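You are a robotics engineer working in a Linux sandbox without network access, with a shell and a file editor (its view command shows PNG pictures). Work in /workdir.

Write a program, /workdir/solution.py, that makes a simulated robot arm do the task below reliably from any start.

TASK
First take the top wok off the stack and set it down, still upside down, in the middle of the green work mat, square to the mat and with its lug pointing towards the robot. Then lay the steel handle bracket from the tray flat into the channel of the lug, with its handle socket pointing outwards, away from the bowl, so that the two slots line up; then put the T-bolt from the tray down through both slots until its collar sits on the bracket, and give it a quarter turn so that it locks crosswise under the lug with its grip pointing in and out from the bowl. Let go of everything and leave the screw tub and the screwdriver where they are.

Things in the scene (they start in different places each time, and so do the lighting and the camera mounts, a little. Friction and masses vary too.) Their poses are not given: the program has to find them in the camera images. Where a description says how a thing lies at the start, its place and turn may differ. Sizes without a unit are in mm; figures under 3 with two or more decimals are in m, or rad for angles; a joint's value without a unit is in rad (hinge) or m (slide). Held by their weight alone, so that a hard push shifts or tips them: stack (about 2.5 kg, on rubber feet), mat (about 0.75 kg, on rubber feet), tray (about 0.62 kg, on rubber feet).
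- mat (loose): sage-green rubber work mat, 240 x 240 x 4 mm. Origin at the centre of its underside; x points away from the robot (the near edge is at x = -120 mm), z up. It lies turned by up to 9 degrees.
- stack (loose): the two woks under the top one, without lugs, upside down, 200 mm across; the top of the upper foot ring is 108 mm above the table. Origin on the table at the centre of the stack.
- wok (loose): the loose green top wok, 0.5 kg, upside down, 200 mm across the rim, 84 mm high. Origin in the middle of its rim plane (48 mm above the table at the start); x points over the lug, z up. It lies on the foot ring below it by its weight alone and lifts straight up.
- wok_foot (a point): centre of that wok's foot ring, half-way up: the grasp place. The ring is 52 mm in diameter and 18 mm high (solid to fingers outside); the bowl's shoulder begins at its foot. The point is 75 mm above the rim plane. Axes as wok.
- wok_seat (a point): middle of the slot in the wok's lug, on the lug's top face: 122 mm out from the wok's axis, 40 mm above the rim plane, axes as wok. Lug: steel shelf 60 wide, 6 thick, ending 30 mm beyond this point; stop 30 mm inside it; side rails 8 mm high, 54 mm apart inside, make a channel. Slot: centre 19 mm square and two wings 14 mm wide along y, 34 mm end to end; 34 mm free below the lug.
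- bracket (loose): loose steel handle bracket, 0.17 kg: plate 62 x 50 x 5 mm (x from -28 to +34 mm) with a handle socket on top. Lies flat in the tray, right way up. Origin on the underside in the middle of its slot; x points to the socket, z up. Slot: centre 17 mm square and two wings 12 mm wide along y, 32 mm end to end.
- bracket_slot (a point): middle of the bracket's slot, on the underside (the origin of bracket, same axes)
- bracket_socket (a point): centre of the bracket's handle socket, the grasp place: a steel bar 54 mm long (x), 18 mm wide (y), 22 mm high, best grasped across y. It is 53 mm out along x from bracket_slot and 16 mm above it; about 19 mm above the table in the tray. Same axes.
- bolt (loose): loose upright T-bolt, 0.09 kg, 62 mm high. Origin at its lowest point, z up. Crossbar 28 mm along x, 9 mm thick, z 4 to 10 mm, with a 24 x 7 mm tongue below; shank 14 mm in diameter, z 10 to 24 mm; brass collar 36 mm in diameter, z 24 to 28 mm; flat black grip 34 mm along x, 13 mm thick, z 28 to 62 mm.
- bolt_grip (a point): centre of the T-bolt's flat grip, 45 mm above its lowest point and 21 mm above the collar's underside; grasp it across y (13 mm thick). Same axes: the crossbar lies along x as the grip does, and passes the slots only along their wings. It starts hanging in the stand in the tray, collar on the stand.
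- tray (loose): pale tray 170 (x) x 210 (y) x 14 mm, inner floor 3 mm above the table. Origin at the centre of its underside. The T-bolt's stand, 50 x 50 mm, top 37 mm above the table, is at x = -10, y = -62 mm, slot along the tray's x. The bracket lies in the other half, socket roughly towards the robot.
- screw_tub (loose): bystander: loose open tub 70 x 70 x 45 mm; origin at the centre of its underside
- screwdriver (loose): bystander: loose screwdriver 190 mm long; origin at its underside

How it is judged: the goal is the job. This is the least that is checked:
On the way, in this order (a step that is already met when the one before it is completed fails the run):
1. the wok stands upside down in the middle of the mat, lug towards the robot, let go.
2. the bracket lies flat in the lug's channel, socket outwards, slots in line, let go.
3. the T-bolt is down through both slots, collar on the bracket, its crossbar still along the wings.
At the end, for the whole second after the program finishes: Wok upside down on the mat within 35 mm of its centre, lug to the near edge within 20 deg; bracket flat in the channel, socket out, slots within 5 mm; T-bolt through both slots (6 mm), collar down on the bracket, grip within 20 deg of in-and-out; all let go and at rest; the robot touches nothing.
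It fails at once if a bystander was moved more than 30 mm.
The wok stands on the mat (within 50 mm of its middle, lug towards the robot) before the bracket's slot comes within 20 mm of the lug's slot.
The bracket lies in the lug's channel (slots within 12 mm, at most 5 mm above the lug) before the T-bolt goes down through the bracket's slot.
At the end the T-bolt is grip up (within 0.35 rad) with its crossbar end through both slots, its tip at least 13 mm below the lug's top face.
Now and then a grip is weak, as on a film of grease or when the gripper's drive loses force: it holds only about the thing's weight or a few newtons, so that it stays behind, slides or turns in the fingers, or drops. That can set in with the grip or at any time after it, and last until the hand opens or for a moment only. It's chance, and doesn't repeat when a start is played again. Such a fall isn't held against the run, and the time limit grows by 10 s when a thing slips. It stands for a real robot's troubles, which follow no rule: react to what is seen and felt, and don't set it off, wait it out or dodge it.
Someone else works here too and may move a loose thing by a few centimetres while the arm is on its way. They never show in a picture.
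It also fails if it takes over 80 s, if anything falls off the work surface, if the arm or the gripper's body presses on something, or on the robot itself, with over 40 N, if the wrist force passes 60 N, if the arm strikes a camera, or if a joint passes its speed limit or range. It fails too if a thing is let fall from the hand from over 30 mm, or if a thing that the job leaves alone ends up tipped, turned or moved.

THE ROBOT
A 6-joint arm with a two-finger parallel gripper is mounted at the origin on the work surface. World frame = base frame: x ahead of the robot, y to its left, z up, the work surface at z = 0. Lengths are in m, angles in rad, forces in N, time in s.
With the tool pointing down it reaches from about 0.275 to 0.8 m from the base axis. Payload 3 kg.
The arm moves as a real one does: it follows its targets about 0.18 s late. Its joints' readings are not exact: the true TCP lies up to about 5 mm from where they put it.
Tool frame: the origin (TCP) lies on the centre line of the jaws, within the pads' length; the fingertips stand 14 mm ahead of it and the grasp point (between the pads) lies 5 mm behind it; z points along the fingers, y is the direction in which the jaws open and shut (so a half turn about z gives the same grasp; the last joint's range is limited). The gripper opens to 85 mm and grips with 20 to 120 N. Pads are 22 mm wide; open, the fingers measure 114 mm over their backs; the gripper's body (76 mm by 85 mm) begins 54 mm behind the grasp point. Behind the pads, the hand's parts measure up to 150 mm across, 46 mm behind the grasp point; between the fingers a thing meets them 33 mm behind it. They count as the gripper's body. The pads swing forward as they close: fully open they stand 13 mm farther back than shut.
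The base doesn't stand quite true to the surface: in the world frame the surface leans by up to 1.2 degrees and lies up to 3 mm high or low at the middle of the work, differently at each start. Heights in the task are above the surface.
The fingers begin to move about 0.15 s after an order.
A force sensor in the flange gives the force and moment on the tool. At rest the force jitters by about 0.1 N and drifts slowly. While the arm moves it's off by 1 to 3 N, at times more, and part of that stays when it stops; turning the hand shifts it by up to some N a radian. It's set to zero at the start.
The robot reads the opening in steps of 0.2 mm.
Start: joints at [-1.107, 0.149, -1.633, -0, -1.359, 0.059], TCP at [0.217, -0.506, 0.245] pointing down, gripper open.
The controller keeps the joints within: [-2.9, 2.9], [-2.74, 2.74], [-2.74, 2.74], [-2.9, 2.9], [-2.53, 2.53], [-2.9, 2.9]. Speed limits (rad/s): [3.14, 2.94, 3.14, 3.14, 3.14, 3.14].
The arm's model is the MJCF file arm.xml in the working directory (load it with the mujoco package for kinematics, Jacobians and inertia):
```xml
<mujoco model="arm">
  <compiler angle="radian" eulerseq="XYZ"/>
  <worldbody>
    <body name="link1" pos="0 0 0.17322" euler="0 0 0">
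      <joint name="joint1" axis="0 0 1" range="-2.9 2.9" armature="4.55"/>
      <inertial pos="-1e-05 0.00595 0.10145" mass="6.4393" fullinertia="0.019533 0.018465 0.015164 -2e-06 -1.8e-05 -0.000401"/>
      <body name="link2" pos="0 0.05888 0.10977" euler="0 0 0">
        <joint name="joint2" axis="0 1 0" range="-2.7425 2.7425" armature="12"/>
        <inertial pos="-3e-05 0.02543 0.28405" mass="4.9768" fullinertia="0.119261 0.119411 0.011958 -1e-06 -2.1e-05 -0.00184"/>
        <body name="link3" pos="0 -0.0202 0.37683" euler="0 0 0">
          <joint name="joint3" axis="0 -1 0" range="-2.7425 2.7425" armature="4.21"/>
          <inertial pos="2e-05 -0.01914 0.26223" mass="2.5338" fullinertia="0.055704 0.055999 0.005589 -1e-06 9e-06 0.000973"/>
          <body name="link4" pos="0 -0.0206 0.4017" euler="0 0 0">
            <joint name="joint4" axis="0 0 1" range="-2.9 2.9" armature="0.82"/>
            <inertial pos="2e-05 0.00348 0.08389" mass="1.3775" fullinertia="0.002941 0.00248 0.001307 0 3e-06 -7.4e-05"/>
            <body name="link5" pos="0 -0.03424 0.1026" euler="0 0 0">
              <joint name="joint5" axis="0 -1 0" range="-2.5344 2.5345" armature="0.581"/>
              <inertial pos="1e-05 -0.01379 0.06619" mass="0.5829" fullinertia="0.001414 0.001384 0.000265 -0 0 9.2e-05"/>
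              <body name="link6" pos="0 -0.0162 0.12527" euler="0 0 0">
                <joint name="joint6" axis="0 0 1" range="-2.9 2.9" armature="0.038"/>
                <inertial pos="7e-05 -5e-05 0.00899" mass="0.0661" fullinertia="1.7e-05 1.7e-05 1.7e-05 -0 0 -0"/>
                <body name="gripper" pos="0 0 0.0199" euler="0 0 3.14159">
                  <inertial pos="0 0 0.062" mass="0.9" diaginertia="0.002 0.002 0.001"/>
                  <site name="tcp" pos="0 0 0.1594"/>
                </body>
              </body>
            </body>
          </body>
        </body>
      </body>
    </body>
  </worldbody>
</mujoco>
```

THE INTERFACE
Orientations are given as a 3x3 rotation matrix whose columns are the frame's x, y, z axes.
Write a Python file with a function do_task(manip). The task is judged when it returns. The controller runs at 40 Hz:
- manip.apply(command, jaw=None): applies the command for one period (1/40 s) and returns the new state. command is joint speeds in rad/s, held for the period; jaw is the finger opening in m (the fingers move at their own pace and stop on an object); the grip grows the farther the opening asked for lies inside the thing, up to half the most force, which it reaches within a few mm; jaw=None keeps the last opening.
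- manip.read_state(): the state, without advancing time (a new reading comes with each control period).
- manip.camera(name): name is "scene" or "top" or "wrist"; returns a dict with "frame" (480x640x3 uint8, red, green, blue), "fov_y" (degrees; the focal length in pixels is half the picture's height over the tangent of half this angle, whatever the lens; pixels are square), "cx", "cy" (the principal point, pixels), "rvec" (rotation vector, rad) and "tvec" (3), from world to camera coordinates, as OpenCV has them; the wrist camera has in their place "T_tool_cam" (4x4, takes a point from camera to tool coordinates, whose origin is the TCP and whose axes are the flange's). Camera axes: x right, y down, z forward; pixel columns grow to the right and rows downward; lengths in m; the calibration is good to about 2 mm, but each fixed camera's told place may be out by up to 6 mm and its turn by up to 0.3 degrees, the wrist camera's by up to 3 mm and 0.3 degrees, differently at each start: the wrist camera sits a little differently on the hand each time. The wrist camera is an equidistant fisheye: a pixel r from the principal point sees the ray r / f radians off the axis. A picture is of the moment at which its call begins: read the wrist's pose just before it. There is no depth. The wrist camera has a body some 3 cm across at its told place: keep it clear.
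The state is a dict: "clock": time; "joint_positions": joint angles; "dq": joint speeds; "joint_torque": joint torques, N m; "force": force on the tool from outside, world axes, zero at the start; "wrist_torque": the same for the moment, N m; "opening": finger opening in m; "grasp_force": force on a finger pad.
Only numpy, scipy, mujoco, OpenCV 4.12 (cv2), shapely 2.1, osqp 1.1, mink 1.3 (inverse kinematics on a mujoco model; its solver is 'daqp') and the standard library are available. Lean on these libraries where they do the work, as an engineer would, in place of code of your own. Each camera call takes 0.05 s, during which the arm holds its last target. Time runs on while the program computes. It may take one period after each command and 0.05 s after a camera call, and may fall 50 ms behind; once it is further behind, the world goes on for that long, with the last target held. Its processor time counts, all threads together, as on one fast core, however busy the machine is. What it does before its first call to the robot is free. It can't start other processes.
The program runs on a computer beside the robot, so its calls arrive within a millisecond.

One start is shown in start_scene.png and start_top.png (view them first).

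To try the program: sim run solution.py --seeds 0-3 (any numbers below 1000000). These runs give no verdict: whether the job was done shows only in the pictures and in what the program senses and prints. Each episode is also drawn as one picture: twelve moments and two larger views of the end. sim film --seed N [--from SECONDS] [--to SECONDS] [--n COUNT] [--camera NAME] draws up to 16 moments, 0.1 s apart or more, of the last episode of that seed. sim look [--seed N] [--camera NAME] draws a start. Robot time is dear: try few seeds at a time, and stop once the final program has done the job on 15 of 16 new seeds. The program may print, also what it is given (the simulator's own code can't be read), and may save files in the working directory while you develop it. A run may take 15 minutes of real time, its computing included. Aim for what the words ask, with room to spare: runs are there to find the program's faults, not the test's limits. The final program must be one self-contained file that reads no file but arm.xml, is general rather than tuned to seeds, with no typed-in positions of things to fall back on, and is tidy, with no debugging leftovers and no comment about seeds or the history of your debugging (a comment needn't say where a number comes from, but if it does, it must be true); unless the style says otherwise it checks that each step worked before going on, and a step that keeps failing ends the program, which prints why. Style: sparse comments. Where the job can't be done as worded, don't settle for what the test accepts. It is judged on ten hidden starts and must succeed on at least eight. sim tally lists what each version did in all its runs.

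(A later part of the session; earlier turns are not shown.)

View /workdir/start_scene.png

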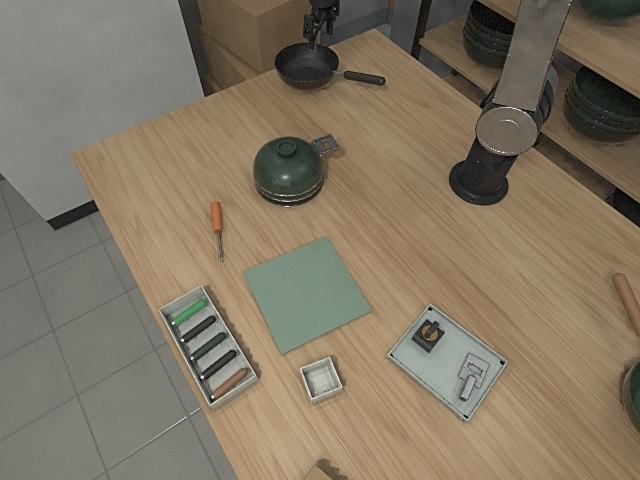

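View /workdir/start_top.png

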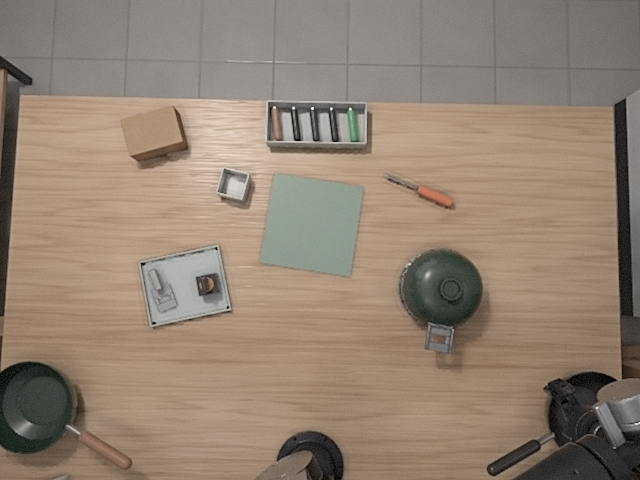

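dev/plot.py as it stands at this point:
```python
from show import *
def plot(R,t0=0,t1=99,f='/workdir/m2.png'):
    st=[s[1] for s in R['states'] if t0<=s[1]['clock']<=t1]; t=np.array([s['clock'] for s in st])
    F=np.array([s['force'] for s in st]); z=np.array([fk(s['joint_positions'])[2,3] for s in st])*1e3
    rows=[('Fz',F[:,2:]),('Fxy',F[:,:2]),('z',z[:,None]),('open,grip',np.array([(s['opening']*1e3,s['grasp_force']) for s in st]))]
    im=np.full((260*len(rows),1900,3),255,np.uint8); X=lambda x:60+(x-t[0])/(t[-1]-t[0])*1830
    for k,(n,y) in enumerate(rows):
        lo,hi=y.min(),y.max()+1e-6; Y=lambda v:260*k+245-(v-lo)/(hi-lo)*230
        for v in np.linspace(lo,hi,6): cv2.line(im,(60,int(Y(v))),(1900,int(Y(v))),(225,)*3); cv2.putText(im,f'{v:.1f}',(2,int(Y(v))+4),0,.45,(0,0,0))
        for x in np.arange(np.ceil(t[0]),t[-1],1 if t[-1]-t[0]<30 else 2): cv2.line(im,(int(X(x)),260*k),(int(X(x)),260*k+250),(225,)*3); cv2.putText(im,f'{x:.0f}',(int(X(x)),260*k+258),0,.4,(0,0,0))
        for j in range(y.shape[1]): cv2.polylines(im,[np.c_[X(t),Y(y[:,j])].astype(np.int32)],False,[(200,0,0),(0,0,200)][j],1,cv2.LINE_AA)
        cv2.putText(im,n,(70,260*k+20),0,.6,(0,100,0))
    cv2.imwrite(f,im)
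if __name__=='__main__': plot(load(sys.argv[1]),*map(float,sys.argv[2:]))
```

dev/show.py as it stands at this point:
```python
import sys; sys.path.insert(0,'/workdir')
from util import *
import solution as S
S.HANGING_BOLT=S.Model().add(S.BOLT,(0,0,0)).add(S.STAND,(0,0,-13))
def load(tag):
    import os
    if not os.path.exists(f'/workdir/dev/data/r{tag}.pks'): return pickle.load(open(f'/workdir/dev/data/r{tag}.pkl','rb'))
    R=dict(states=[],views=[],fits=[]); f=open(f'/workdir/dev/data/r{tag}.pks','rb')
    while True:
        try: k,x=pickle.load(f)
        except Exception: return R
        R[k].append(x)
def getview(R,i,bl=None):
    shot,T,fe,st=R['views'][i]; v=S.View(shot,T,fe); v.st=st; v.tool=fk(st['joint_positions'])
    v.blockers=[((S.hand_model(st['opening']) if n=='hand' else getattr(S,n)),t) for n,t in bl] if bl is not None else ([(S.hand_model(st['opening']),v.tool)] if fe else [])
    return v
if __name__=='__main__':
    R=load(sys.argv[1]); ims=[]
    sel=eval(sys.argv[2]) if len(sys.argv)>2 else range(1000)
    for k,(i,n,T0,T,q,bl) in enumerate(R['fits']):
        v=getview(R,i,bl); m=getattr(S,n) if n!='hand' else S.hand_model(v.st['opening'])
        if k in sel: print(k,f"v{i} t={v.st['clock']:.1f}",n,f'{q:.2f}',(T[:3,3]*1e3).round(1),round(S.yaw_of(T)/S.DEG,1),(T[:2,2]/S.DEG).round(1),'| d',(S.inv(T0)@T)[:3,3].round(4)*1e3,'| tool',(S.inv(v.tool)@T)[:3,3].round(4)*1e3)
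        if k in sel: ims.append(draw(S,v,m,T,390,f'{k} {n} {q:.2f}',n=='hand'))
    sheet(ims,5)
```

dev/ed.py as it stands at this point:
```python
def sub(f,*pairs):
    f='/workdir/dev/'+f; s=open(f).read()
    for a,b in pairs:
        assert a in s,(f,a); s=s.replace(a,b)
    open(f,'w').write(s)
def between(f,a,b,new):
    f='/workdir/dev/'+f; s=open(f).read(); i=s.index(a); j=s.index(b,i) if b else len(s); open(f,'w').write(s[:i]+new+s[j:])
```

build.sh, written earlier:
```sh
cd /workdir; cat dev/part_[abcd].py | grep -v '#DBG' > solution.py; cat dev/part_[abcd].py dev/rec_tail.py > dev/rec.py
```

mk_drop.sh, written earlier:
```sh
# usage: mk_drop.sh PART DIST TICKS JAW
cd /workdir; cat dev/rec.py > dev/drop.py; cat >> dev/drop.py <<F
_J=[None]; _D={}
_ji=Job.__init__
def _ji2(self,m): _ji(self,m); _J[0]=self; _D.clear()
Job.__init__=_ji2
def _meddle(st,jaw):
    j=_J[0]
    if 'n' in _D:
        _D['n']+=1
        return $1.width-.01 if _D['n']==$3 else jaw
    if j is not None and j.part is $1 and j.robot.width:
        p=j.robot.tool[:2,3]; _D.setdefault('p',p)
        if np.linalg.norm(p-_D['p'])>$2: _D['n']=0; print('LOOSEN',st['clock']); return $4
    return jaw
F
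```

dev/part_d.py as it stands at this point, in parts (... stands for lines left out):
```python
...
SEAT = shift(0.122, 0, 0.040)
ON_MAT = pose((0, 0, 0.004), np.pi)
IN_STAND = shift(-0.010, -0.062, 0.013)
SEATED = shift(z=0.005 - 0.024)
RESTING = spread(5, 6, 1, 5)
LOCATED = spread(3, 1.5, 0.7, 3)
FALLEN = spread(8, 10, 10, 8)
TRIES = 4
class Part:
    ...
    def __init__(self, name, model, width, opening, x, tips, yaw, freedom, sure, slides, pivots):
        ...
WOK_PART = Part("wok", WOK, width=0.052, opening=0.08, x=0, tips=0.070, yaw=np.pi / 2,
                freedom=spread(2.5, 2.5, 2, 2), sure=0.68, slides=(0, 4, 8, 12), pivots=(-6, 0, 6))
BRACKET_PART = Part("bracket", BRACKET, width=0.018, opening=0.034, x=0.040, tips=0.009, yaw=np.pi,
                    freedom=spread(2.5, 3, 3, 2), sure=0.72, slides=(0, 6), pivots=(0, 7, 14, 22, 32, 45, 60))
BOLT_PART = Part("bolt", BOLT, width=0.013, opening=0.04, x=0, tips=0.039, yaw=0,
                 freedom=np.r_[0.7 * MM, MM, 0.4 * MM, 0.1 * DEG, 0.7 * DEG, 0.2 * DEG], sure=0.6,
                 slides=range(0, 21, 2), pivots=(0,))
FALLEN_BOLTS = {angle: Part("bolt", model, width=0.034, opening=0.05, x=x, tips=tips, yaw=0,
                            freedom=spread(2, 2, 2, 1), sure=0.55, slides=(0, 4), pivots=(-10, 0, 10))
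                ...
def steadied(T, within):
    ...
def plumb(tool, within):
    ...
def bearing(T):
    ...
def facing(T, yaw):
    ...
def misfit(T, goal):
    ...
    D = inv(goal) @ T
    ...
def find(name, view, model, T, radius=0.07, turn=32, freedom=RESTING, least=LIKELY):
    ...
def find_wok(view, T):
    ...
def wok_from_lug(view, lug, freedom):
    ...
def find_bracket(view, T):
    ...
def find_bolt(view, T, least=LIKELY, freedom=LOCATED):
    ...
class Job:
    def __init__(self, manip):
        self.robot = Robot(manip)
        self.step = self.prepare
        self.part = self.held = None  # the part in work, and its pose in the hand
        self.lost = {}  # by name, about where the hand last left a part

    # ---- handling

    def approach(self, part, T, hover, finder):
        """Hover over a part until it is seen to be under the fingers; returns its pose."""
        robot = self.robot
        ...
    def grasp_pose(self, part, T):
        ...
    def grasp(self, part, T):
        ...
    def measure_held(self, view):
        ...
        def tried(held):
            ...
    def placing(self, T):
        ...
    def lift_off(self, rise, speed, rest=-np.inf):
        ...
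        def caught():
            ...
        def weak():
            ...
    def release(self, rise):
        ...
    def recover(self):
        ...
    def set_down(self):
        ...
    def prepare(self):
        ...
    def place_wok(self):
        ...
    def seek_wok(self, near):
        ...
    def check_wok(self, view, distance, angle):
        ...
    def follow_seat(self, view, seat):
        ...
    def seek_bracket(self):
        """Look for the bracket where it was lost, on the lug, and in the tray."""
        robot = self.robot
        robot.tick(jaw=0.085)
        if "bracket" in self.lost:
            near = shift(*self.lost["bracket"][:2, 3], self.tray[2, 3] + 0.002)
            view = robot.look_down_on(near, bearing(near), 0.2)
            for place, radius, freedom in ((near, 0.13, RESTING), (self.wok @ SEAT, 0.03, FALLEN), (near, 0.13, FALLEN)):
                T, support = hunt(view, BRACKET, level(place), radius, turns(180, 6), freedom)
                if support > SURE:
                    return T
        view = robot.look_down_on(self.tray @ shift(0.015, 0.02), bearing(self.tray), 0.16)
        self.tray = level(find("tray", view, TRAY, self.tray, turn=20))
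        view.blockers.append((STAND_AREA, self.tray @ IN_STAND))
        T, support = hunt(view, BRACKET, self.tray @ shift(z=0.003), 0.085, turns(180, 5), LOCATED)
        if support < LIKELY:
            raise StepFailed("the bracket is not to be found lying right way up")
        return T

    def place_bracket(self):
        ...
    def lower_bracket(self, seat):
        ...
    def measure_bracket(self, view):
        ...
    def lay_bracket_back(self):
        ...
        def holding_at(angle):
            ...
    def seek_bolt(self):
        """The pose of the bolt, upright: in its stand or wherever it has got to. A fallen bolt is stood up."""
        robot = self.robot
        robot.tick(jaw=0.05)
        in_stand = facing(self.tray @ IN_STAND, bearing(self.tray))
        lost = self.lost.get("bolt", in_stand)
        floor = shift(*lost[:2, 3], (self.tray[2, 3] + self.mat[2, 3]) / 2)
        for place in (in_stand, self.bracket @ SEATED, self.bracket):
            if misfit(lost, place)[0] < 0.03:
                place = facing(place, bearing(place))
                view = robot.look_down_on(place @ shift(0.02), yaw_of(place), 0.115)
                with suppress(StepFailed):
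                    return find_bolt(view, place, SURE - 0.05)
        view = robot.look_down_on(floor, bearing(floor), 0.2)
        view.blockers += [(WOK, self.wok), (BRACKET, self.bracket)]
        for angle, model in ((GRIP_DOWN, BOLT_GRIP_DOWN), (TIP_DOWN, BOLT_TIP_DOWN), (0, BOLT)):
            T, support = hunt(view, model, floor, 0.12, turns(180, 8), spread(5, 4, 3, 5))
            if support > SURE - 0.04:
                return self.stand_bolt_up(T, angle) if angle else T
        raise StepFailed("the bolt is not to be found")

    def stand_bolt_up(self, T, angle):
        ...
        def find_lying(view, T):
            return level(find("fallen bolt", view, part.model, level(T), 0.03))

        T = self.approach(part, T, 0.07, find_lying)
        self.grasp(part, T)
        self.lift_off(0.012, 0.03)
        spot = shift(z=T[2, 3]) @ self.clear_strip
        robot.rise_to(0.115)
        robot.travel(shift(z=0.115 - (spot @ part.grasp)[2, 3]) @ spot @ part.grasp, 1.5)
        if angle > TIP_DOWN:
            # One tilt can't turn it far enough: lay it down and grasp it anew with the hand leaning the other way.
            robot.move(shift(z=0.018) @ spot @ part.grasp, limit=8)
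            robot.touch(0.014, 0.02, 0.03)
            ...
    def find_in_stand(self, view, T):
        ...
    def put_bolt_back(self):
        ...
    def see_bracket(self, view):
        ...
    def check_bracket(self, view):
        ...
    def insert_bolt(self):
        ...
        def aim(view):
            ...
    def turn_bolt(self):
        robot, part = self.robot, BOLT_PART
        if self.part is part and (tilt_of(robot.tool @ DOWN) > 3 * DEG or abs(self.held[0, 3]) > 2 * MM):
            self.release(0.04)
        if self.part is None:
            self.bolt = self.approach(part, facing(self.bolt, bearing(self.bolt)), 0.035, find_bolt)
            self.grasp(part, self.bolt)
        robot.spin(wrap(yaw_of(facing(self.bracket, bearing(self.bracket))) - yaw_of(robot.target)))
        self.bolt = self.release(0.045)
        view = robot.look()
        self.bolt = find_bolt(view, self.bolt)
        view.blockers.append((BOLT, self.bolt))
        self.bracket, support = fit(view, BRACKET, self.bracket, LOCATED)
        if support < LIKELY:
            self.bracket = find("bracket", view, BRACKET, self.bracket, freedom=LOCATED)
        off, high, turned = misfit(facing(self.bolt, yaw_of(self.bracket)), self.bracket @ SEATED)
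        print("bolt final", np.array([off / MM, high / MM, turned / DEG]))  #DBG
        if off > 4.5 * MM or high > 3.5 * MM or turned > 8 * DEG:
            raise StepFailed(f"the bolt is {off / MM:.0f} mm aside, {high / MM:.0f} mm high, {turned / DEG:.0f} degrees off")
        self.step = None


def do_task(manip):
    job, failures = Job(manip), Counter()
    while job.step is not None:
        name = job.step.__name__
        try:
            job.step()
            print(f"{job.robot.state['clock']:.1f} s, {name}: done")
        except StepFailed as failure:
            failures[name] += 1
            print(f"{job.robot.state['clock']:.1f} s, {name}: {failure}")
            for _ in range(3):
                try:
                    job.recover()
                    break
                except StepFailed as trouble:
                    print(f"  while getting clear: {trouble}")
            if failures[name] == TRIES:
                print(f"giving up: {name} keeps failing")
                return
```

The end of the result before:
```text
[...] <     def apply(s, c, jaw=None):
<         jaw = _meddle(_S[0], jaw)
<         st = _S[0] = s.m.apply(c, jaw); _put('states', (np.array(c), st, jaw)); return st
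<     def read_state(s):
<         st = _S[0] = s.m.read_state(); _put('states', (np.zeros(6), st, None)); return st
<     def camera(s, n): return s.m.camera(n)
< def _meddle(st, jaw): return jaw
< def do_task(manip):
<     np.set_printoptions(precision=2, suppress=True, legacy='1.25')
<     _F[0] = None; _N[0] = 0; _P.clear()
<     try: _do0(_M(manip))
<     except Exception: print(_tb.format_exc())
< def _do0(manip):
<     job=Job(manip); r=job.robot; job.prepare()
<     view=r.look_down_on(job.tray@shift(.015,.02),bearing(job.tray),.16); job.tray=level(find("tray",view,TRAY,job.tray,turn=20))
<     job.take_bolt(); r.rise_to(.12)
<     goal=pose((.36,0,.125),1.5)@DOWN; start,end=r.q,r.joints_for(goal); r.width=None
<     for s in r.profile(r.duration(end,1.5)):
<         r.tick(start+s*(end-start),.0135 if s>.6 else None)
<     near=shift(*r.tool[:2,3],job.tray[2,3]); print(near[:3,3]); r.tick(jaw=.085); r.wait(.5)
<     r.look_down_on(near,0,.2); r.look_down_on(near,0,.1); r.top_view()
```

```bash
cd /workdir && cat > dev/mk_e4.sh <<'X'
cd /workdir; cat dev/rec.py > dev/e4.py; cat >> dev/e4.py <<'F'
def _do0(manip):
    job=Job(manip); r=job.robot; job.prepare(); job.bracket=job.wok@SEAT
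    view=r.look_down_on(job.tray@shift(.015,.02),bearing(job.tray),.16); job.tray=level(find("tray",view,TRAY,job.tray,turn=20)); job.mat[2,3]=job.tray[2,3]
    bolt=job.seek_bolt()
    for k in range(2):
        bed=job.approach(BOLT_PART,bolt,.035,job.find_in_stand if k==0 else find_bolt)
        job.lift_off(.03,.024,job.grasp(BOLT_PART,bed)); r.rise_to(.135)
        r.travel(pose((.40,.22,.135),.4)@DOWN)
        goal=pose((.42,0,.135),1.2+k)@DOWN; start,end=r.q,r.joints_for(goal); r.width=None
        for s in r.profile(r.duration(end,1.5)):
            r.tick(start+s*(end-start),.0135 if s>.25 else None)
        job.lost['bolt']=r.tool; job.part=None; r.tick(jaw=.05); r.wait(.5)
        print('dropped',r.state['clock'])
        for _ in range(3):
            try:
                bolt=job.seek_bolt(); print('upright',r.state['clock'],bolt[:3,3]); break
            except StepFailed as e:
                print(r.state['clock'],e); job.recover()
        else: return
        if r.state['clock']>48: return
F
X
sh dev/mk_e4.sh; sim run dev/e4.py --seeds 15 2>&1 | tail -40
```

```text
seed 15: ran (70.19 s, 1.69 s of it while the program computed)
  peaks (forces smoothed over 0.04 s; joint_speed as a share of its limit): {'wrist_N': 29.39, 'joint_speed': 0.84}
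  printed:
    rec 5514
    dropped 11.8
    upright 36.2417 [ 0.31  0.18 -0.  ]
    dropped 43.8667
    upright 68.8417 [ 0.31  0.18 -0.  ]
seed 15 drawn, picture: /workdir/pics/film_23_15.png
1 run
```

```bash
cd /workdir && sim film --seed 15 --from 11 --to 37 --n 16 --camera wrist; cd dev; python plot.py 5514 11 37; python show.py 5514 "range(8,30)"
```

```text
picture: /workdir/pics/part_3_15.png
8 v5 t=7.9 BOLT 0.61 [ 400.3 -441.5   31.1] -18.1 [ 0.6 -0.2] | d [-0.3 -0.1  0. ] | tool [-0.3  0.1 53.2]
9 v6 t=13.2 BOLT_GRIP_DOWN 0.87 [453.3  91.6  -9.9] 123.4 [6.4 2.6] | d [29.5 73.6  1. ] | tool [ 99.9 -73.7 199.5]
10 v7 t=15.5 BOLT_GRIP_DOWN 0.87 [454.2  91.2  -3.6] 121.3 [ 0.1 -0.5] | d [-0.9 -0.6  6.4] | tool [18.4  9.6 82.1]
11 v8 t=16.2 BOLT_GRIP_DOWN 0.89 [454.   91.1  -3.7] 121.1 [ 0.1 -0.3] | d [-0.   0.3 -0.2] | tool [20.7 -1.8 88.7]
12 v9 t=19.0 BOLT_GRIP_DOWN 0.87 [454.4  91.8   9.2] 121.1 [ 0.1 -0.4] | d [ 0.7  0.  -0.5] | tool [21.7 -0.  18.6]
13 v10 t=25.3 BOLT_GRIP_DOWN 0.85 [311.9 180.5   0.8] 120.6 [ 0. -0.] | d [-0.4  0.2  2.9] | tool [ 1.5 -1.  70.5]
14 v11 t=36.2 BOLT 0.75 [314.9 175.8  -3. ] 29.5 [ 0.8 -0.9] | d [-0.4 -5.8 -2.1] | tool [ 29.    6.9 131.8]
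15 v12 t=37.0 BOLT 0.73 [313.9 176.6  -3.7] 29.3 [-0.   0.4] | d [-0.4  1.2 -0.7] | tool [ 0.5 -2.3 89.9]
16 v13 t=40.4 BOLT 0.76 [313.8 177.7  28.2] 29.3 [ 0. -0.] | d [-0.4  0.5  0. ] | tool [-0.4 -0.5 53.2]
17 v14 t=45.9 BOLT_GRIP_DOWN 0.90 [450.1 109.7  -8.6] 125.2 [6.1 3.3] | d [ 25.4 105.    2.3] | tool [  93.7 -106.1  198.4]
18 v15 t=48.1 BOLT_GRIP_DOWN 0.90 [450.8 109.2  -3. ] 123.0 [ 0.2 -0.5] | d [-0.8 -0.3  5.6] | tool [18.5  9.3 83. ]
19 v16 t=48.9 BOLT_GRIP_DOWN 0.89 [450.6 109.   -3.1] 122.9 [ 0.  -0.3] | d [-0.1  0.3 -0.1] | tool [20.8 -1.7 88.6]
20 v17 t=51.6 BOLT_GRIP_DOWN 0.84 [450.9 109.6   9.6] 122.7 [ 0.3 -0.2] | d [ 0.6  0.2 -0.8] | tool [21.6 -0.2 18.8]
21 v18 t=58.0 BOLT_GRIP_DOWN 0.82 [311.9 180.4   0.6] 120.8 [ 0.2 -0. ] | d [-0.2  0.2  2.6] | tool [ 1.4 -1.  70.9]
22 v19 t=68.8 BOLT 0.84 [312.1 180.2  -3.5] 30.0 [ 0.4 -0.4] | d [-0.5 -0.5 -3. ] | tool [ 28.9   1.6 132.8]
```

View /workdir/pics/part_3_15.png

View /workdir/m2.png

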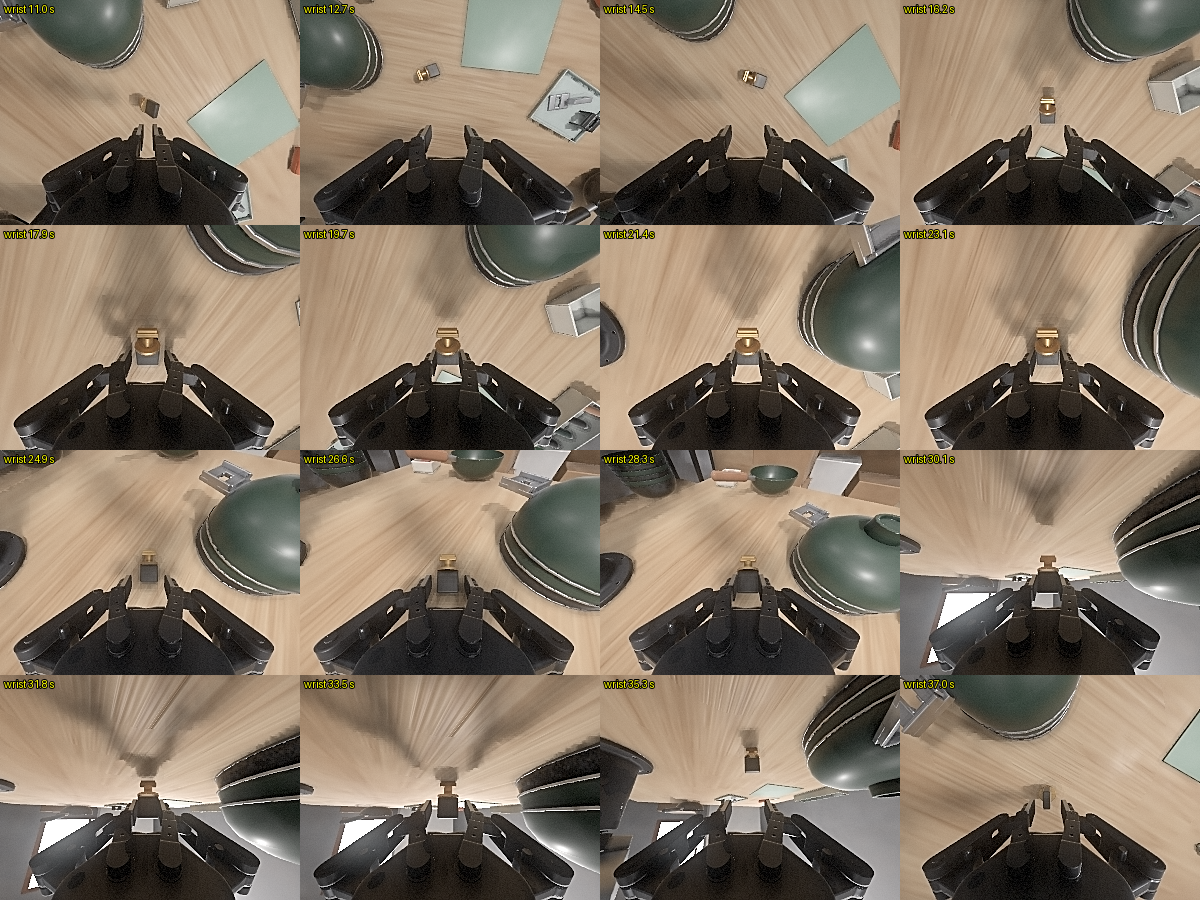

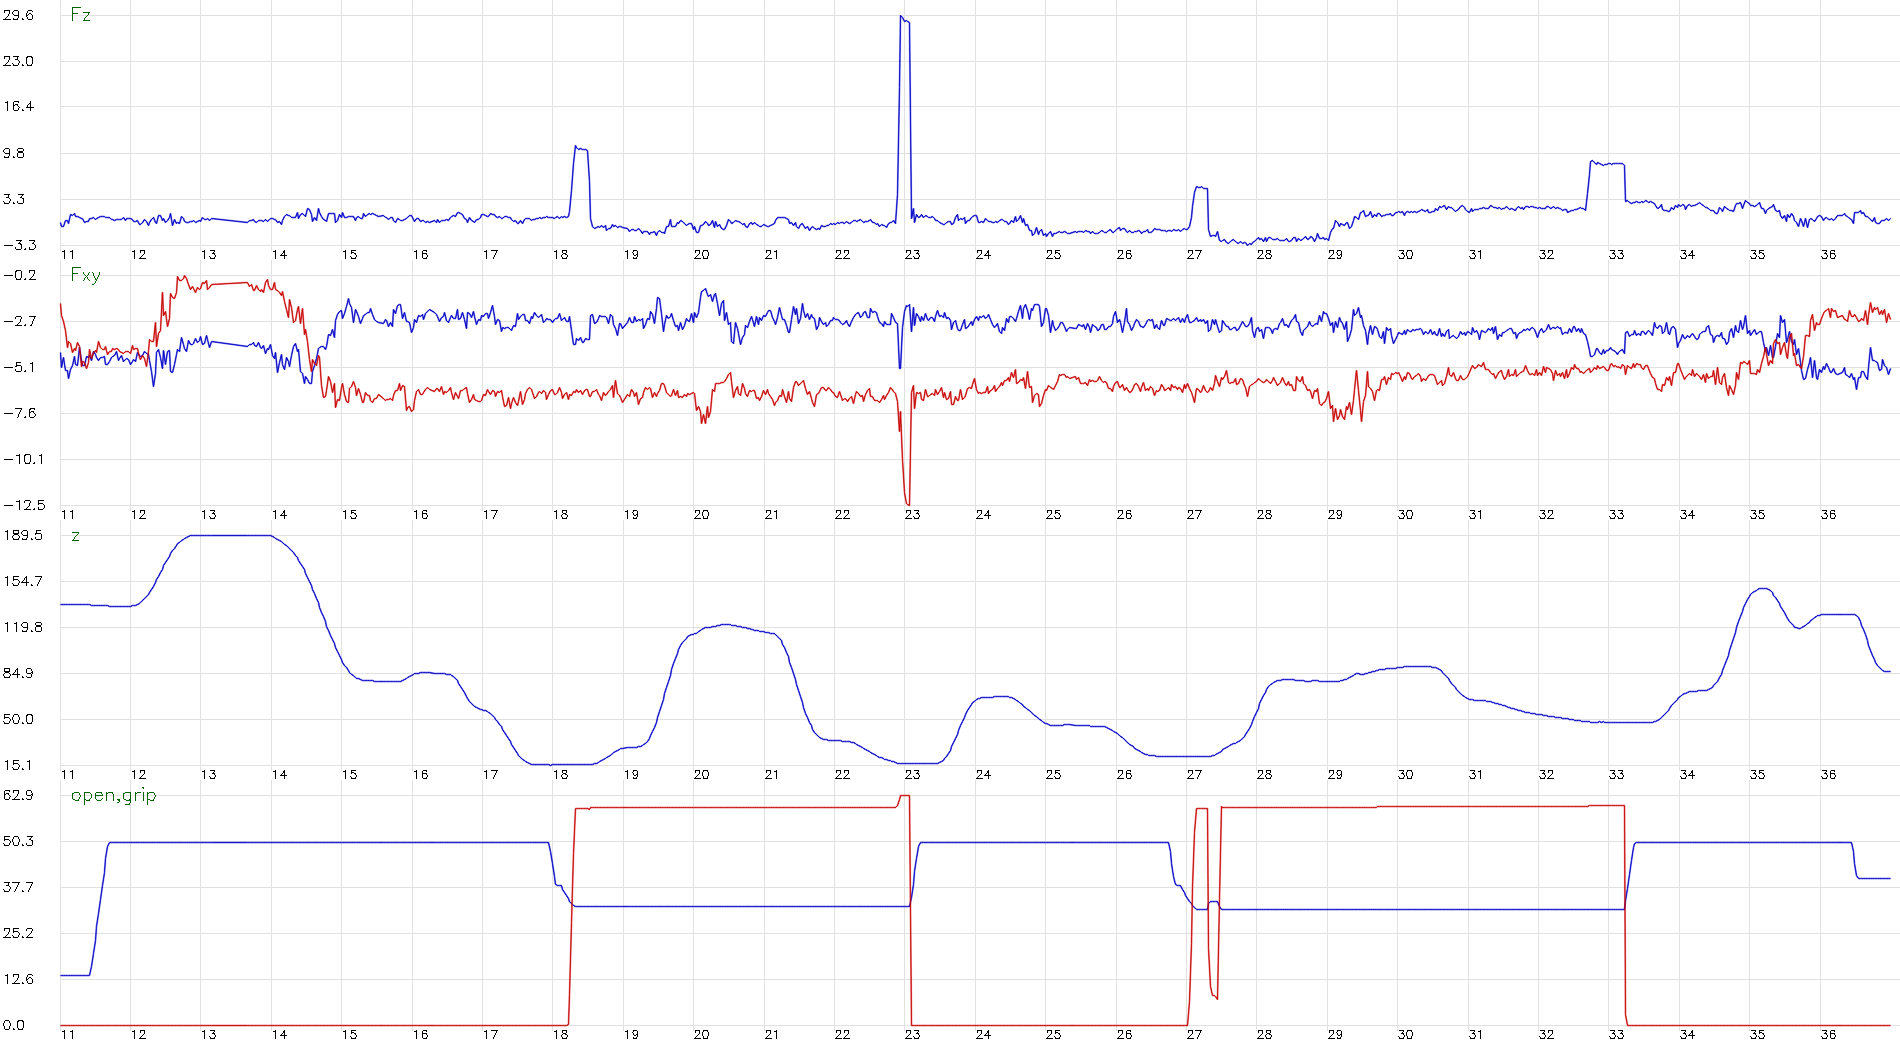

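```bash
cd /workdir/dev && python - <<'E'
from ed import *
sub('part_d.py',("robot.touch(0.014, 0.02, 0.03)","robot.touch(0.012, 0.02, 0.018)"))
E
cd .. && sh dev/build.sh && sh dev/mk_drop.sh BRACKET_PART 0.02 24 0.0179 && sim run dev/drop.py --seeds 16 2>&1 | tail -40
```

```text
seed 16: ran (40.69 s, 1.22 s of it while the program computed)
  peaks (forces smoothed over 0.04 s; joint_speed as a share of its limit): {'wrist_N': 24.12, 'joint_speed': 0.73}; upsets: ['mat was moved 20 mm at 7.7 s']
  printed:
    rec 2740
    0.9 s, prepare: done
    wok on mat 0.7 0.2
    12.1 s, place_wok: done
    LOOSEN 19.4417
    lug at hover [-0.42 -0.96  0.15] 0.72
    bracket at touch True [-0.68 -0.75  0.82]
    bracket in seat [-0.63 -0.72 -0.27] 0.2
    24.9 s, place_bracket: done
    bolt aim [ 0.63  1.68 -1.71] held [ 0.08  0.06 53.23] 0.1
    bolt at touch True [0.46 0.09 2.15]
    36.6 s, insert_bolt: done
    bolt final [ 1.5  -1.41  0.15]
    39.3 s, turn_bolt: done
seed 16 drawn, picture: /workdir/pics/film_24_16.png
1 run
```

```bash
cd /workdir/dev && python show.py 2740 "range(14,50)"; python - <<'E'
from show import *
R=load('2740')
print([(round(s['clock'],2),round(s['opening']*1e3,1),round(s['grasp_force'],1)) for c,s,j in R['states'] if 19.4<s['clock']<20.4][::3])
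E
```

View /workdir/m.png

```text
14 v7 t=13.9 TRAY 0.91 [391.5 362.9  -1.1] 24.5 [0.5 0.8] | d [ 2.6  3.8 -2.1] | tool [ 52.5  10.3 163.5]
15 v7 t=13.9 BRACKET 0.65 [395.9 412.6   3. ] -151.1 [-0.5  0.3] | d [24.6 43.4  1.1] | tool [ 89.1 -23.5 159.4]
16 v8 t=15.4 BRACKET 0.73 [395.3 412.7  -0.4] -150.2 [-0.3  0.7] | d [ 0.5 -0.4 -3.4] | tool [ 39.9  -0.5 108.3]
17 v9 t=18.2 BRACKET 0.78 [395.5 413.2  13.9] -150.4 [ 1.6 -0.4] | d [ 0.2  0.2 -0.3] | tool [39.8  0.2 23.4]
18 v10 t=20.4 BRACKET 0.85 [466. 122.  94.] 173.9 [ 1.6 -0.8] | d [-0.2 -0.1 -0.3] | tool [39.9  0.1 23.7]
19 v10 t=20.4 LUG 0.87 [479.3  52.7  44.3] 174.0 [-0.   0.6] | d [-0.8  0.9 -1.2] | tool [60.2 67.7 73.4]
20 v11 t=21.9 BRACKET 0.86 [479.4  52.6  64.6] 174.2 [0.  0.2] | d [-0.   0.2  1.1] | tool [40.   0.3 22.6]
21 v11 t=21.9 LUG 0.72 [479.8  53.6  44.5] 174.0 [0. 0.] | d [-0.4 -1.   0.2] | tool [40.3 -0.7 42.8]
22 v12 t=24.6 BRACKET 0.84 [480.   53.3  44.1] 173.7 [0.1 0.5] | d [-0.6 -0.7 -0.3] | tool [39.8  0.3 69.1]
23 v13 t=26.2 BOLT 0.88 [408.7 302.9  12.9] 24.1 [-0.3  0.3] | d [0.8 0.2 1. ] | tool [ 49.8  -1.2 115.6]
24 v14 t=27.0 BOLT 0.73 [408.2 303.   11.8] 24.9 [0.4 0.6] | d [-0.4  0.4 -1.2] | tool [ 0.8  1.2 90.5]
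25 v14 t=27.0 STAND 0.94 [408.2 303.2  -1.5] 24.5 [0.4 0.2] | d [ 0.1  0.2 -0.3] | tool [  0.9   1.  103.8]
26 v15 t=30.3 BOLT 0.67 [408.5 303.7  43.7] 24.5 [0.2 0.1] | d [ 0.1 -0.1 -0. ] | tool [ 0.1  0.1 53.3]
27 v16 t=32.5 BOLT 0.77 [489.1 124.4  75.5] -96.1 [-0.2 -0.8] | d [-0.7  0.1  0.1] | tool [-0.6 -0.  53.2]
28 v16 t=32.5 BRACKET 0.89 [478.6  52.6  45.2] 173.6 [0.1 0.8] | d [1.3 0.9 1.2] | tool [71.9  2.9 83.4]
29 v17 t=34.1 BOLT 0.75 [478.4  51.9  63.8] -96.4 [-0.  -0.1] | d [ 0.7 -0.1 -0. ] | tool [ 0.1  0.1 53.2]
30 v17 t=34.1 BRACKET 0.72 [479.   53.6  43.5] 173.6 [-0.2  0. ] | d [-0.4 -1.  -1.7] | tool [-1.6 -0.4 73.5]
31 v18 t=39.3 BOLT 0.73 [478.6  53.2  24.4] -6.3 [0.7 0.4] | d [-0.9 -0.4 -2.1] | tool [ -1.1   0.5 100.8]
32 v18 t=39.3 BRACKET 0.84 [480.2  53.5  44.8] 173.6 [0.6 0.2] | d [-1.2 -0.1  1.3] | tool [ 0.5  0.  80.4]
[(19.42, 16.6, 58.5), (19.49, 16.6, 58.5), (19.57, 16.6, 58.6), (19.64, 17.8, 5.3), (19.72, 18.0, 4.1), (19.79, 18.0, 4.1), (19.87, 18.0, 4.1), (19.94, 18.0, 4.1), (20.02, 18.0, 4.1), (20.09, 18.0, 4.1), (20.17, 18.0, 4.1), (20.24, 16.6, 62.2), (20.32, 16.6, 62.2), (20.39, 16.6, 62.2)]
```

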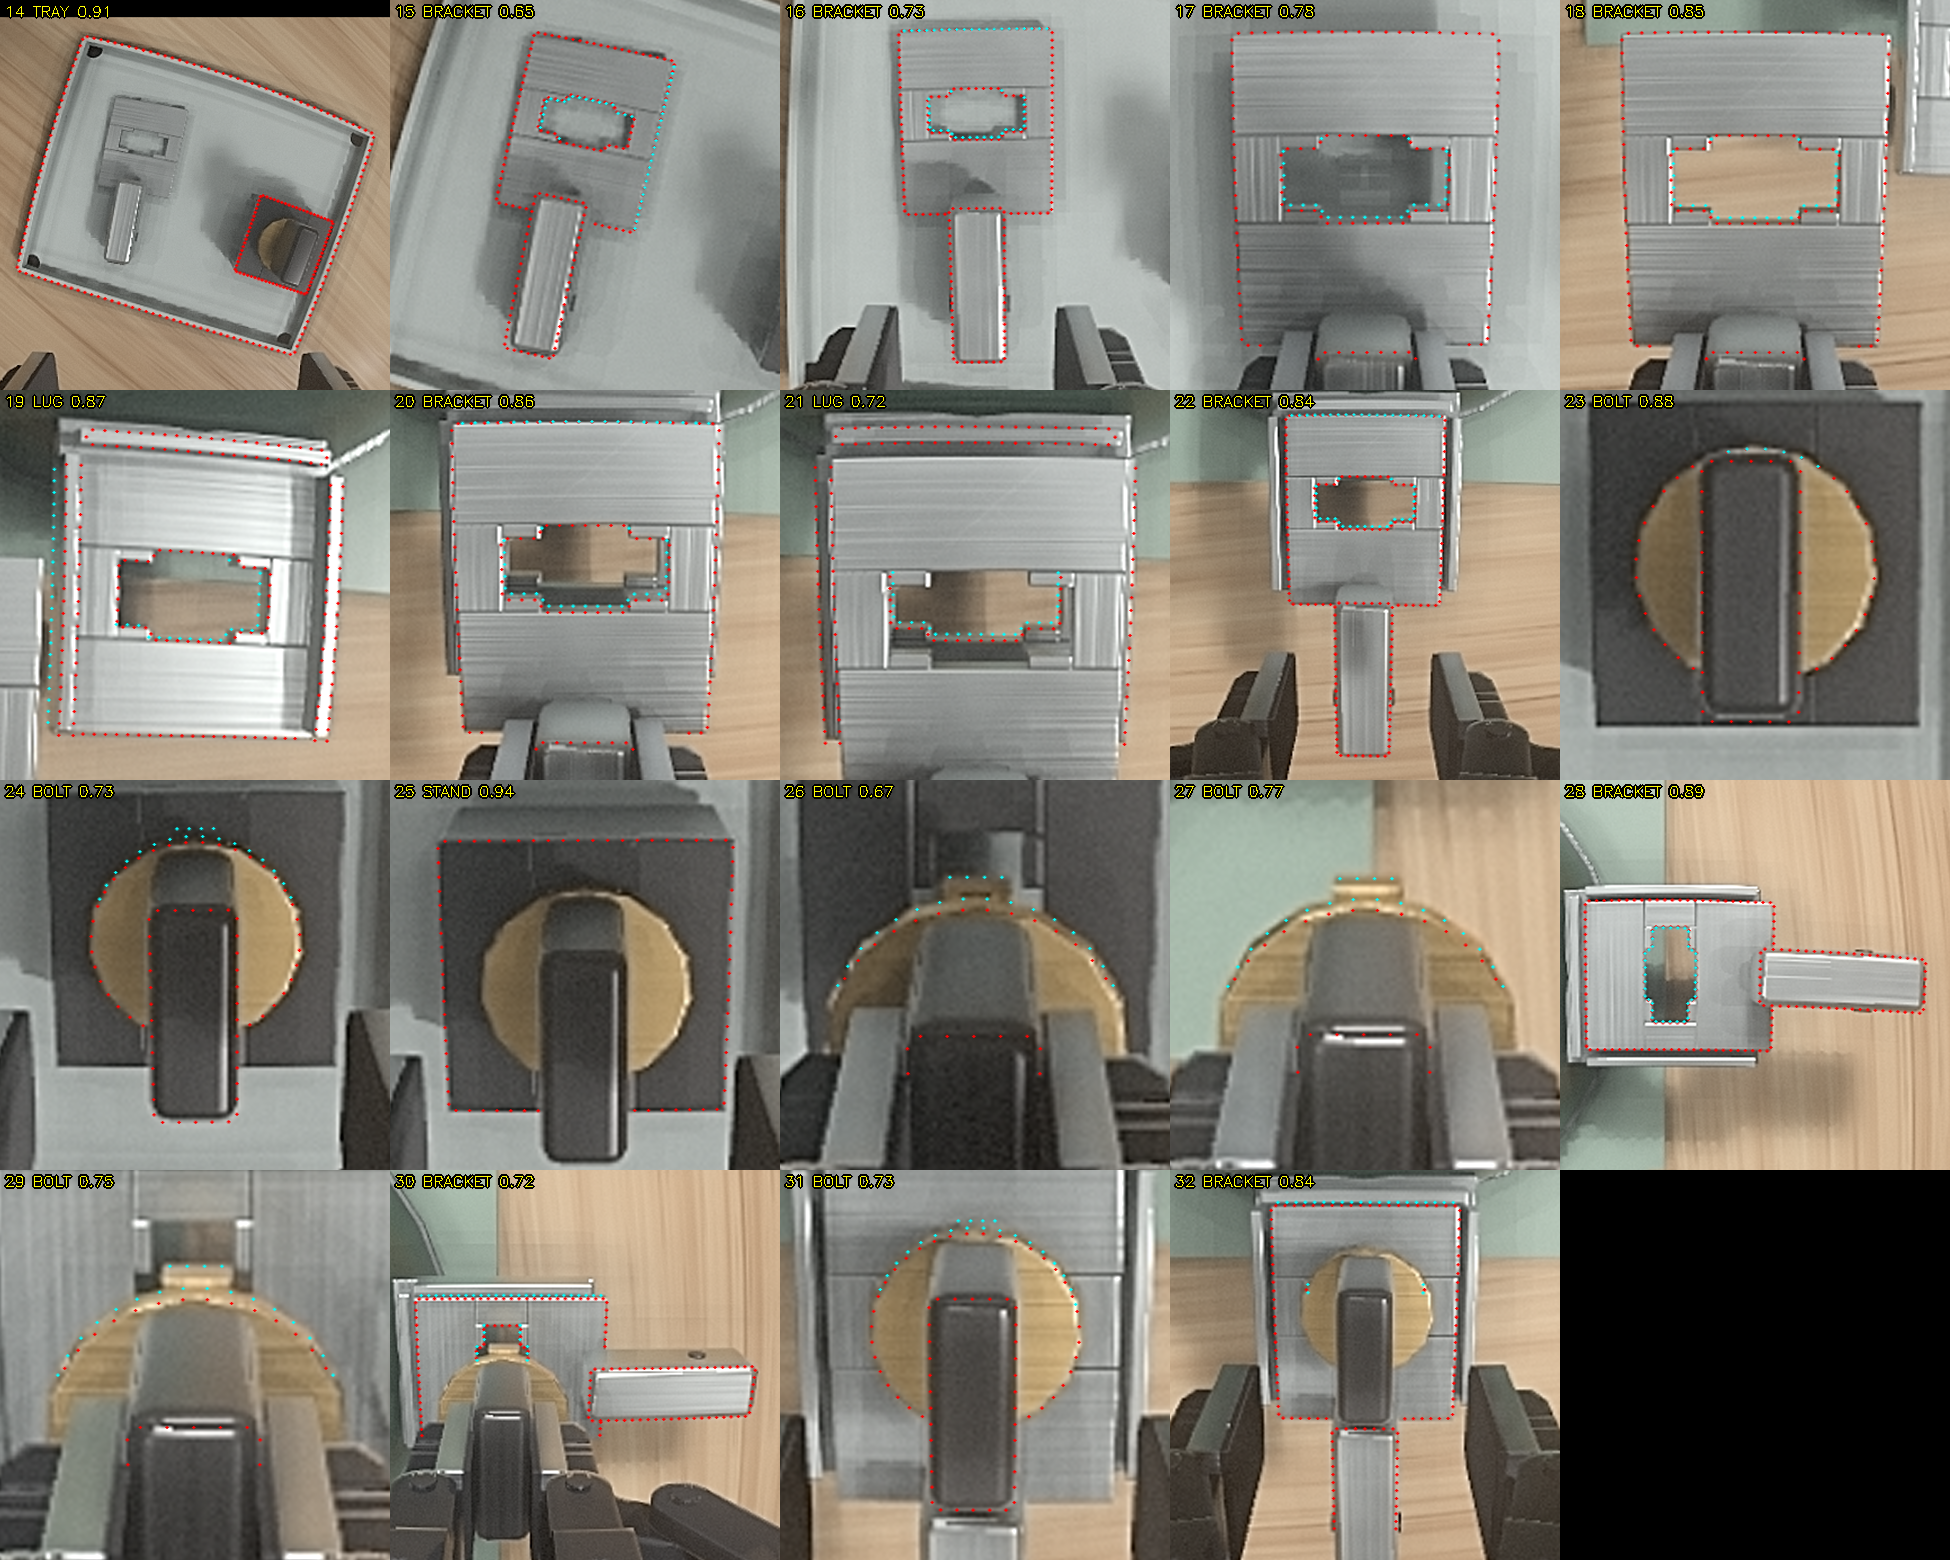

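```bash
cd /workdir/dev && python - <<'E'
from ed import *
sub('part_d.py',
("""        self.lost = {}  # by name, about where the hand last left a part
""","""        self.lost = {}  # by name, about where the hand last left a part
        self.failures = Counter()

    def new_angle(self, T):
        \"\"\"The hand's turn for a search over T: another one with each failed try.\"\"\"
        return bearing(T) + (0, 50, -50, 100)[self.failures[self.step.__name__]] * DEG
"""),
("view = robot.look_down_on(near, bearing(near), 0.2)","view = robot.look_down_on(near, self.new_angle(near), 0.2)"),
("self.tray @ shift(0.015, 0.02), bearing(self.tray), 0.16)","self.tray @ shift(0.015, 0.02), self.new_angle(self.tray), 0.15)"),
("        if support < LIKELY:\n            raise StepFailed(\"the bracket is not","        if support < LIKELY - 0.08:\n            raise StepFailed(\"the bracket is not"),
("robot.look_down_on(floor, bearing(floor), 0.2)","robot.look_down_on(floor, self.new_angle(floor), 0.2)"),
("    job, failures = Job(manip), Counter()\n","    job = Job(manip)\n"),
("            failures[name] += 1","            job.failures[name] += 1"),
("            if failures[name] == TRIES","            if job.failures[name] == TRIES"))
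E
cd .. && sh dev/build.sh && cat > dev/mk_e5.sh <<'X'
cd /workdir; cat dev/rec.py > dev/e5.py; cat >> dev/e5.py <<'F'
def _do0(manip):
    job=Job(manip); r=job.robot; job.prepare(); part=BRACKET_PART
    for k in range(2):
        b=job.approach(part,job.seek_bracket(),.08,find_bracket); print('bracket',r.state['clock'],b[:3,3],yaw_of(b)/DEG,tilt_of(b)/DEG)
        job.bracket_bed=level(job.grasp_pose(part,b)@inv(part.grasp))
        job.grasp(part,b); job.lift_off(.013,.03); r.rise_to(.09)
        try:
            for jaw in np.arange(.01794,.0182,.00002):
                r.tick(jaw=jaw); r.wait(.3); f=r.state['grasp_force']
                job.measure_held(r.look()); t=gap(job.held,inv(part.grasp)); print(jaw,round(f,1),round(t[0]/MM,1),round(t[1]/DEG))
                if t[1]>18*DEG: break
            if k==0: r.tick(jaw=.008)
            r.wait(.3); job.measure_held(r.look()); print(gap(job.held,inv(part.grasp))[1]/DEG)
        except StepFailed as e: print(e)
        print('recover',r.state['clock']); job.recover(); print('recovered',r.state['clock'])
    b=job.seek_bracket(); print('bracket',r.state['clock'],b[:3,3],yaw_of(b)/DEG,tilt_of(b)/DEG)
F
X
sh dev/mk_e5.sh; sim run dev/e5.py --seeds 17 2>&1 | tail -50
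```

```text
seed 17: ran (35.58 s, 2.33 s of it while the program computed)
  peaks (forces smoothed over 0.04 s; joint_speed as a share of its limit): {'wrist_N': 23.48, 'joint_speed': 0.75}
  printed:
    rec 6674
    bracket 4.8333 [ 0.45 -0.39 -0.01] 17.878362039084216 0.6034345107626413
    0.01794 1.9 15.6 14
    0.01796 1.3 54.9 63
    62.84118971204603
    recover 9.8083
    recovered 16.3583
    bracket 20.9167 [ 0.44 -0.39 -0.01] 17.25102026922876 0.6713286300183662
    0.01794 1.9 13.6 12
    0.01796 1.3 55.6 57
    55.96134816157716
    recover 25.7333
    recovered 31.775
    bracket 33.85 [ 0.45 -0.39 -0.01] 14.781331139069835 0.4270043926488945
seed 17 drawn, picture: /workdir/pics/film_25_17.png
1 run
```

```bash
cd /workdir && sim film --seed 17 --from 8 --to 17 --n 16 --camera wrist; cd dev; python plot.py 6674 8 33
```

View /workdir/m2.png

View /workdir/pics/part_4_17.png

```text
picture: /workdir/pics/part_4_17.png
```

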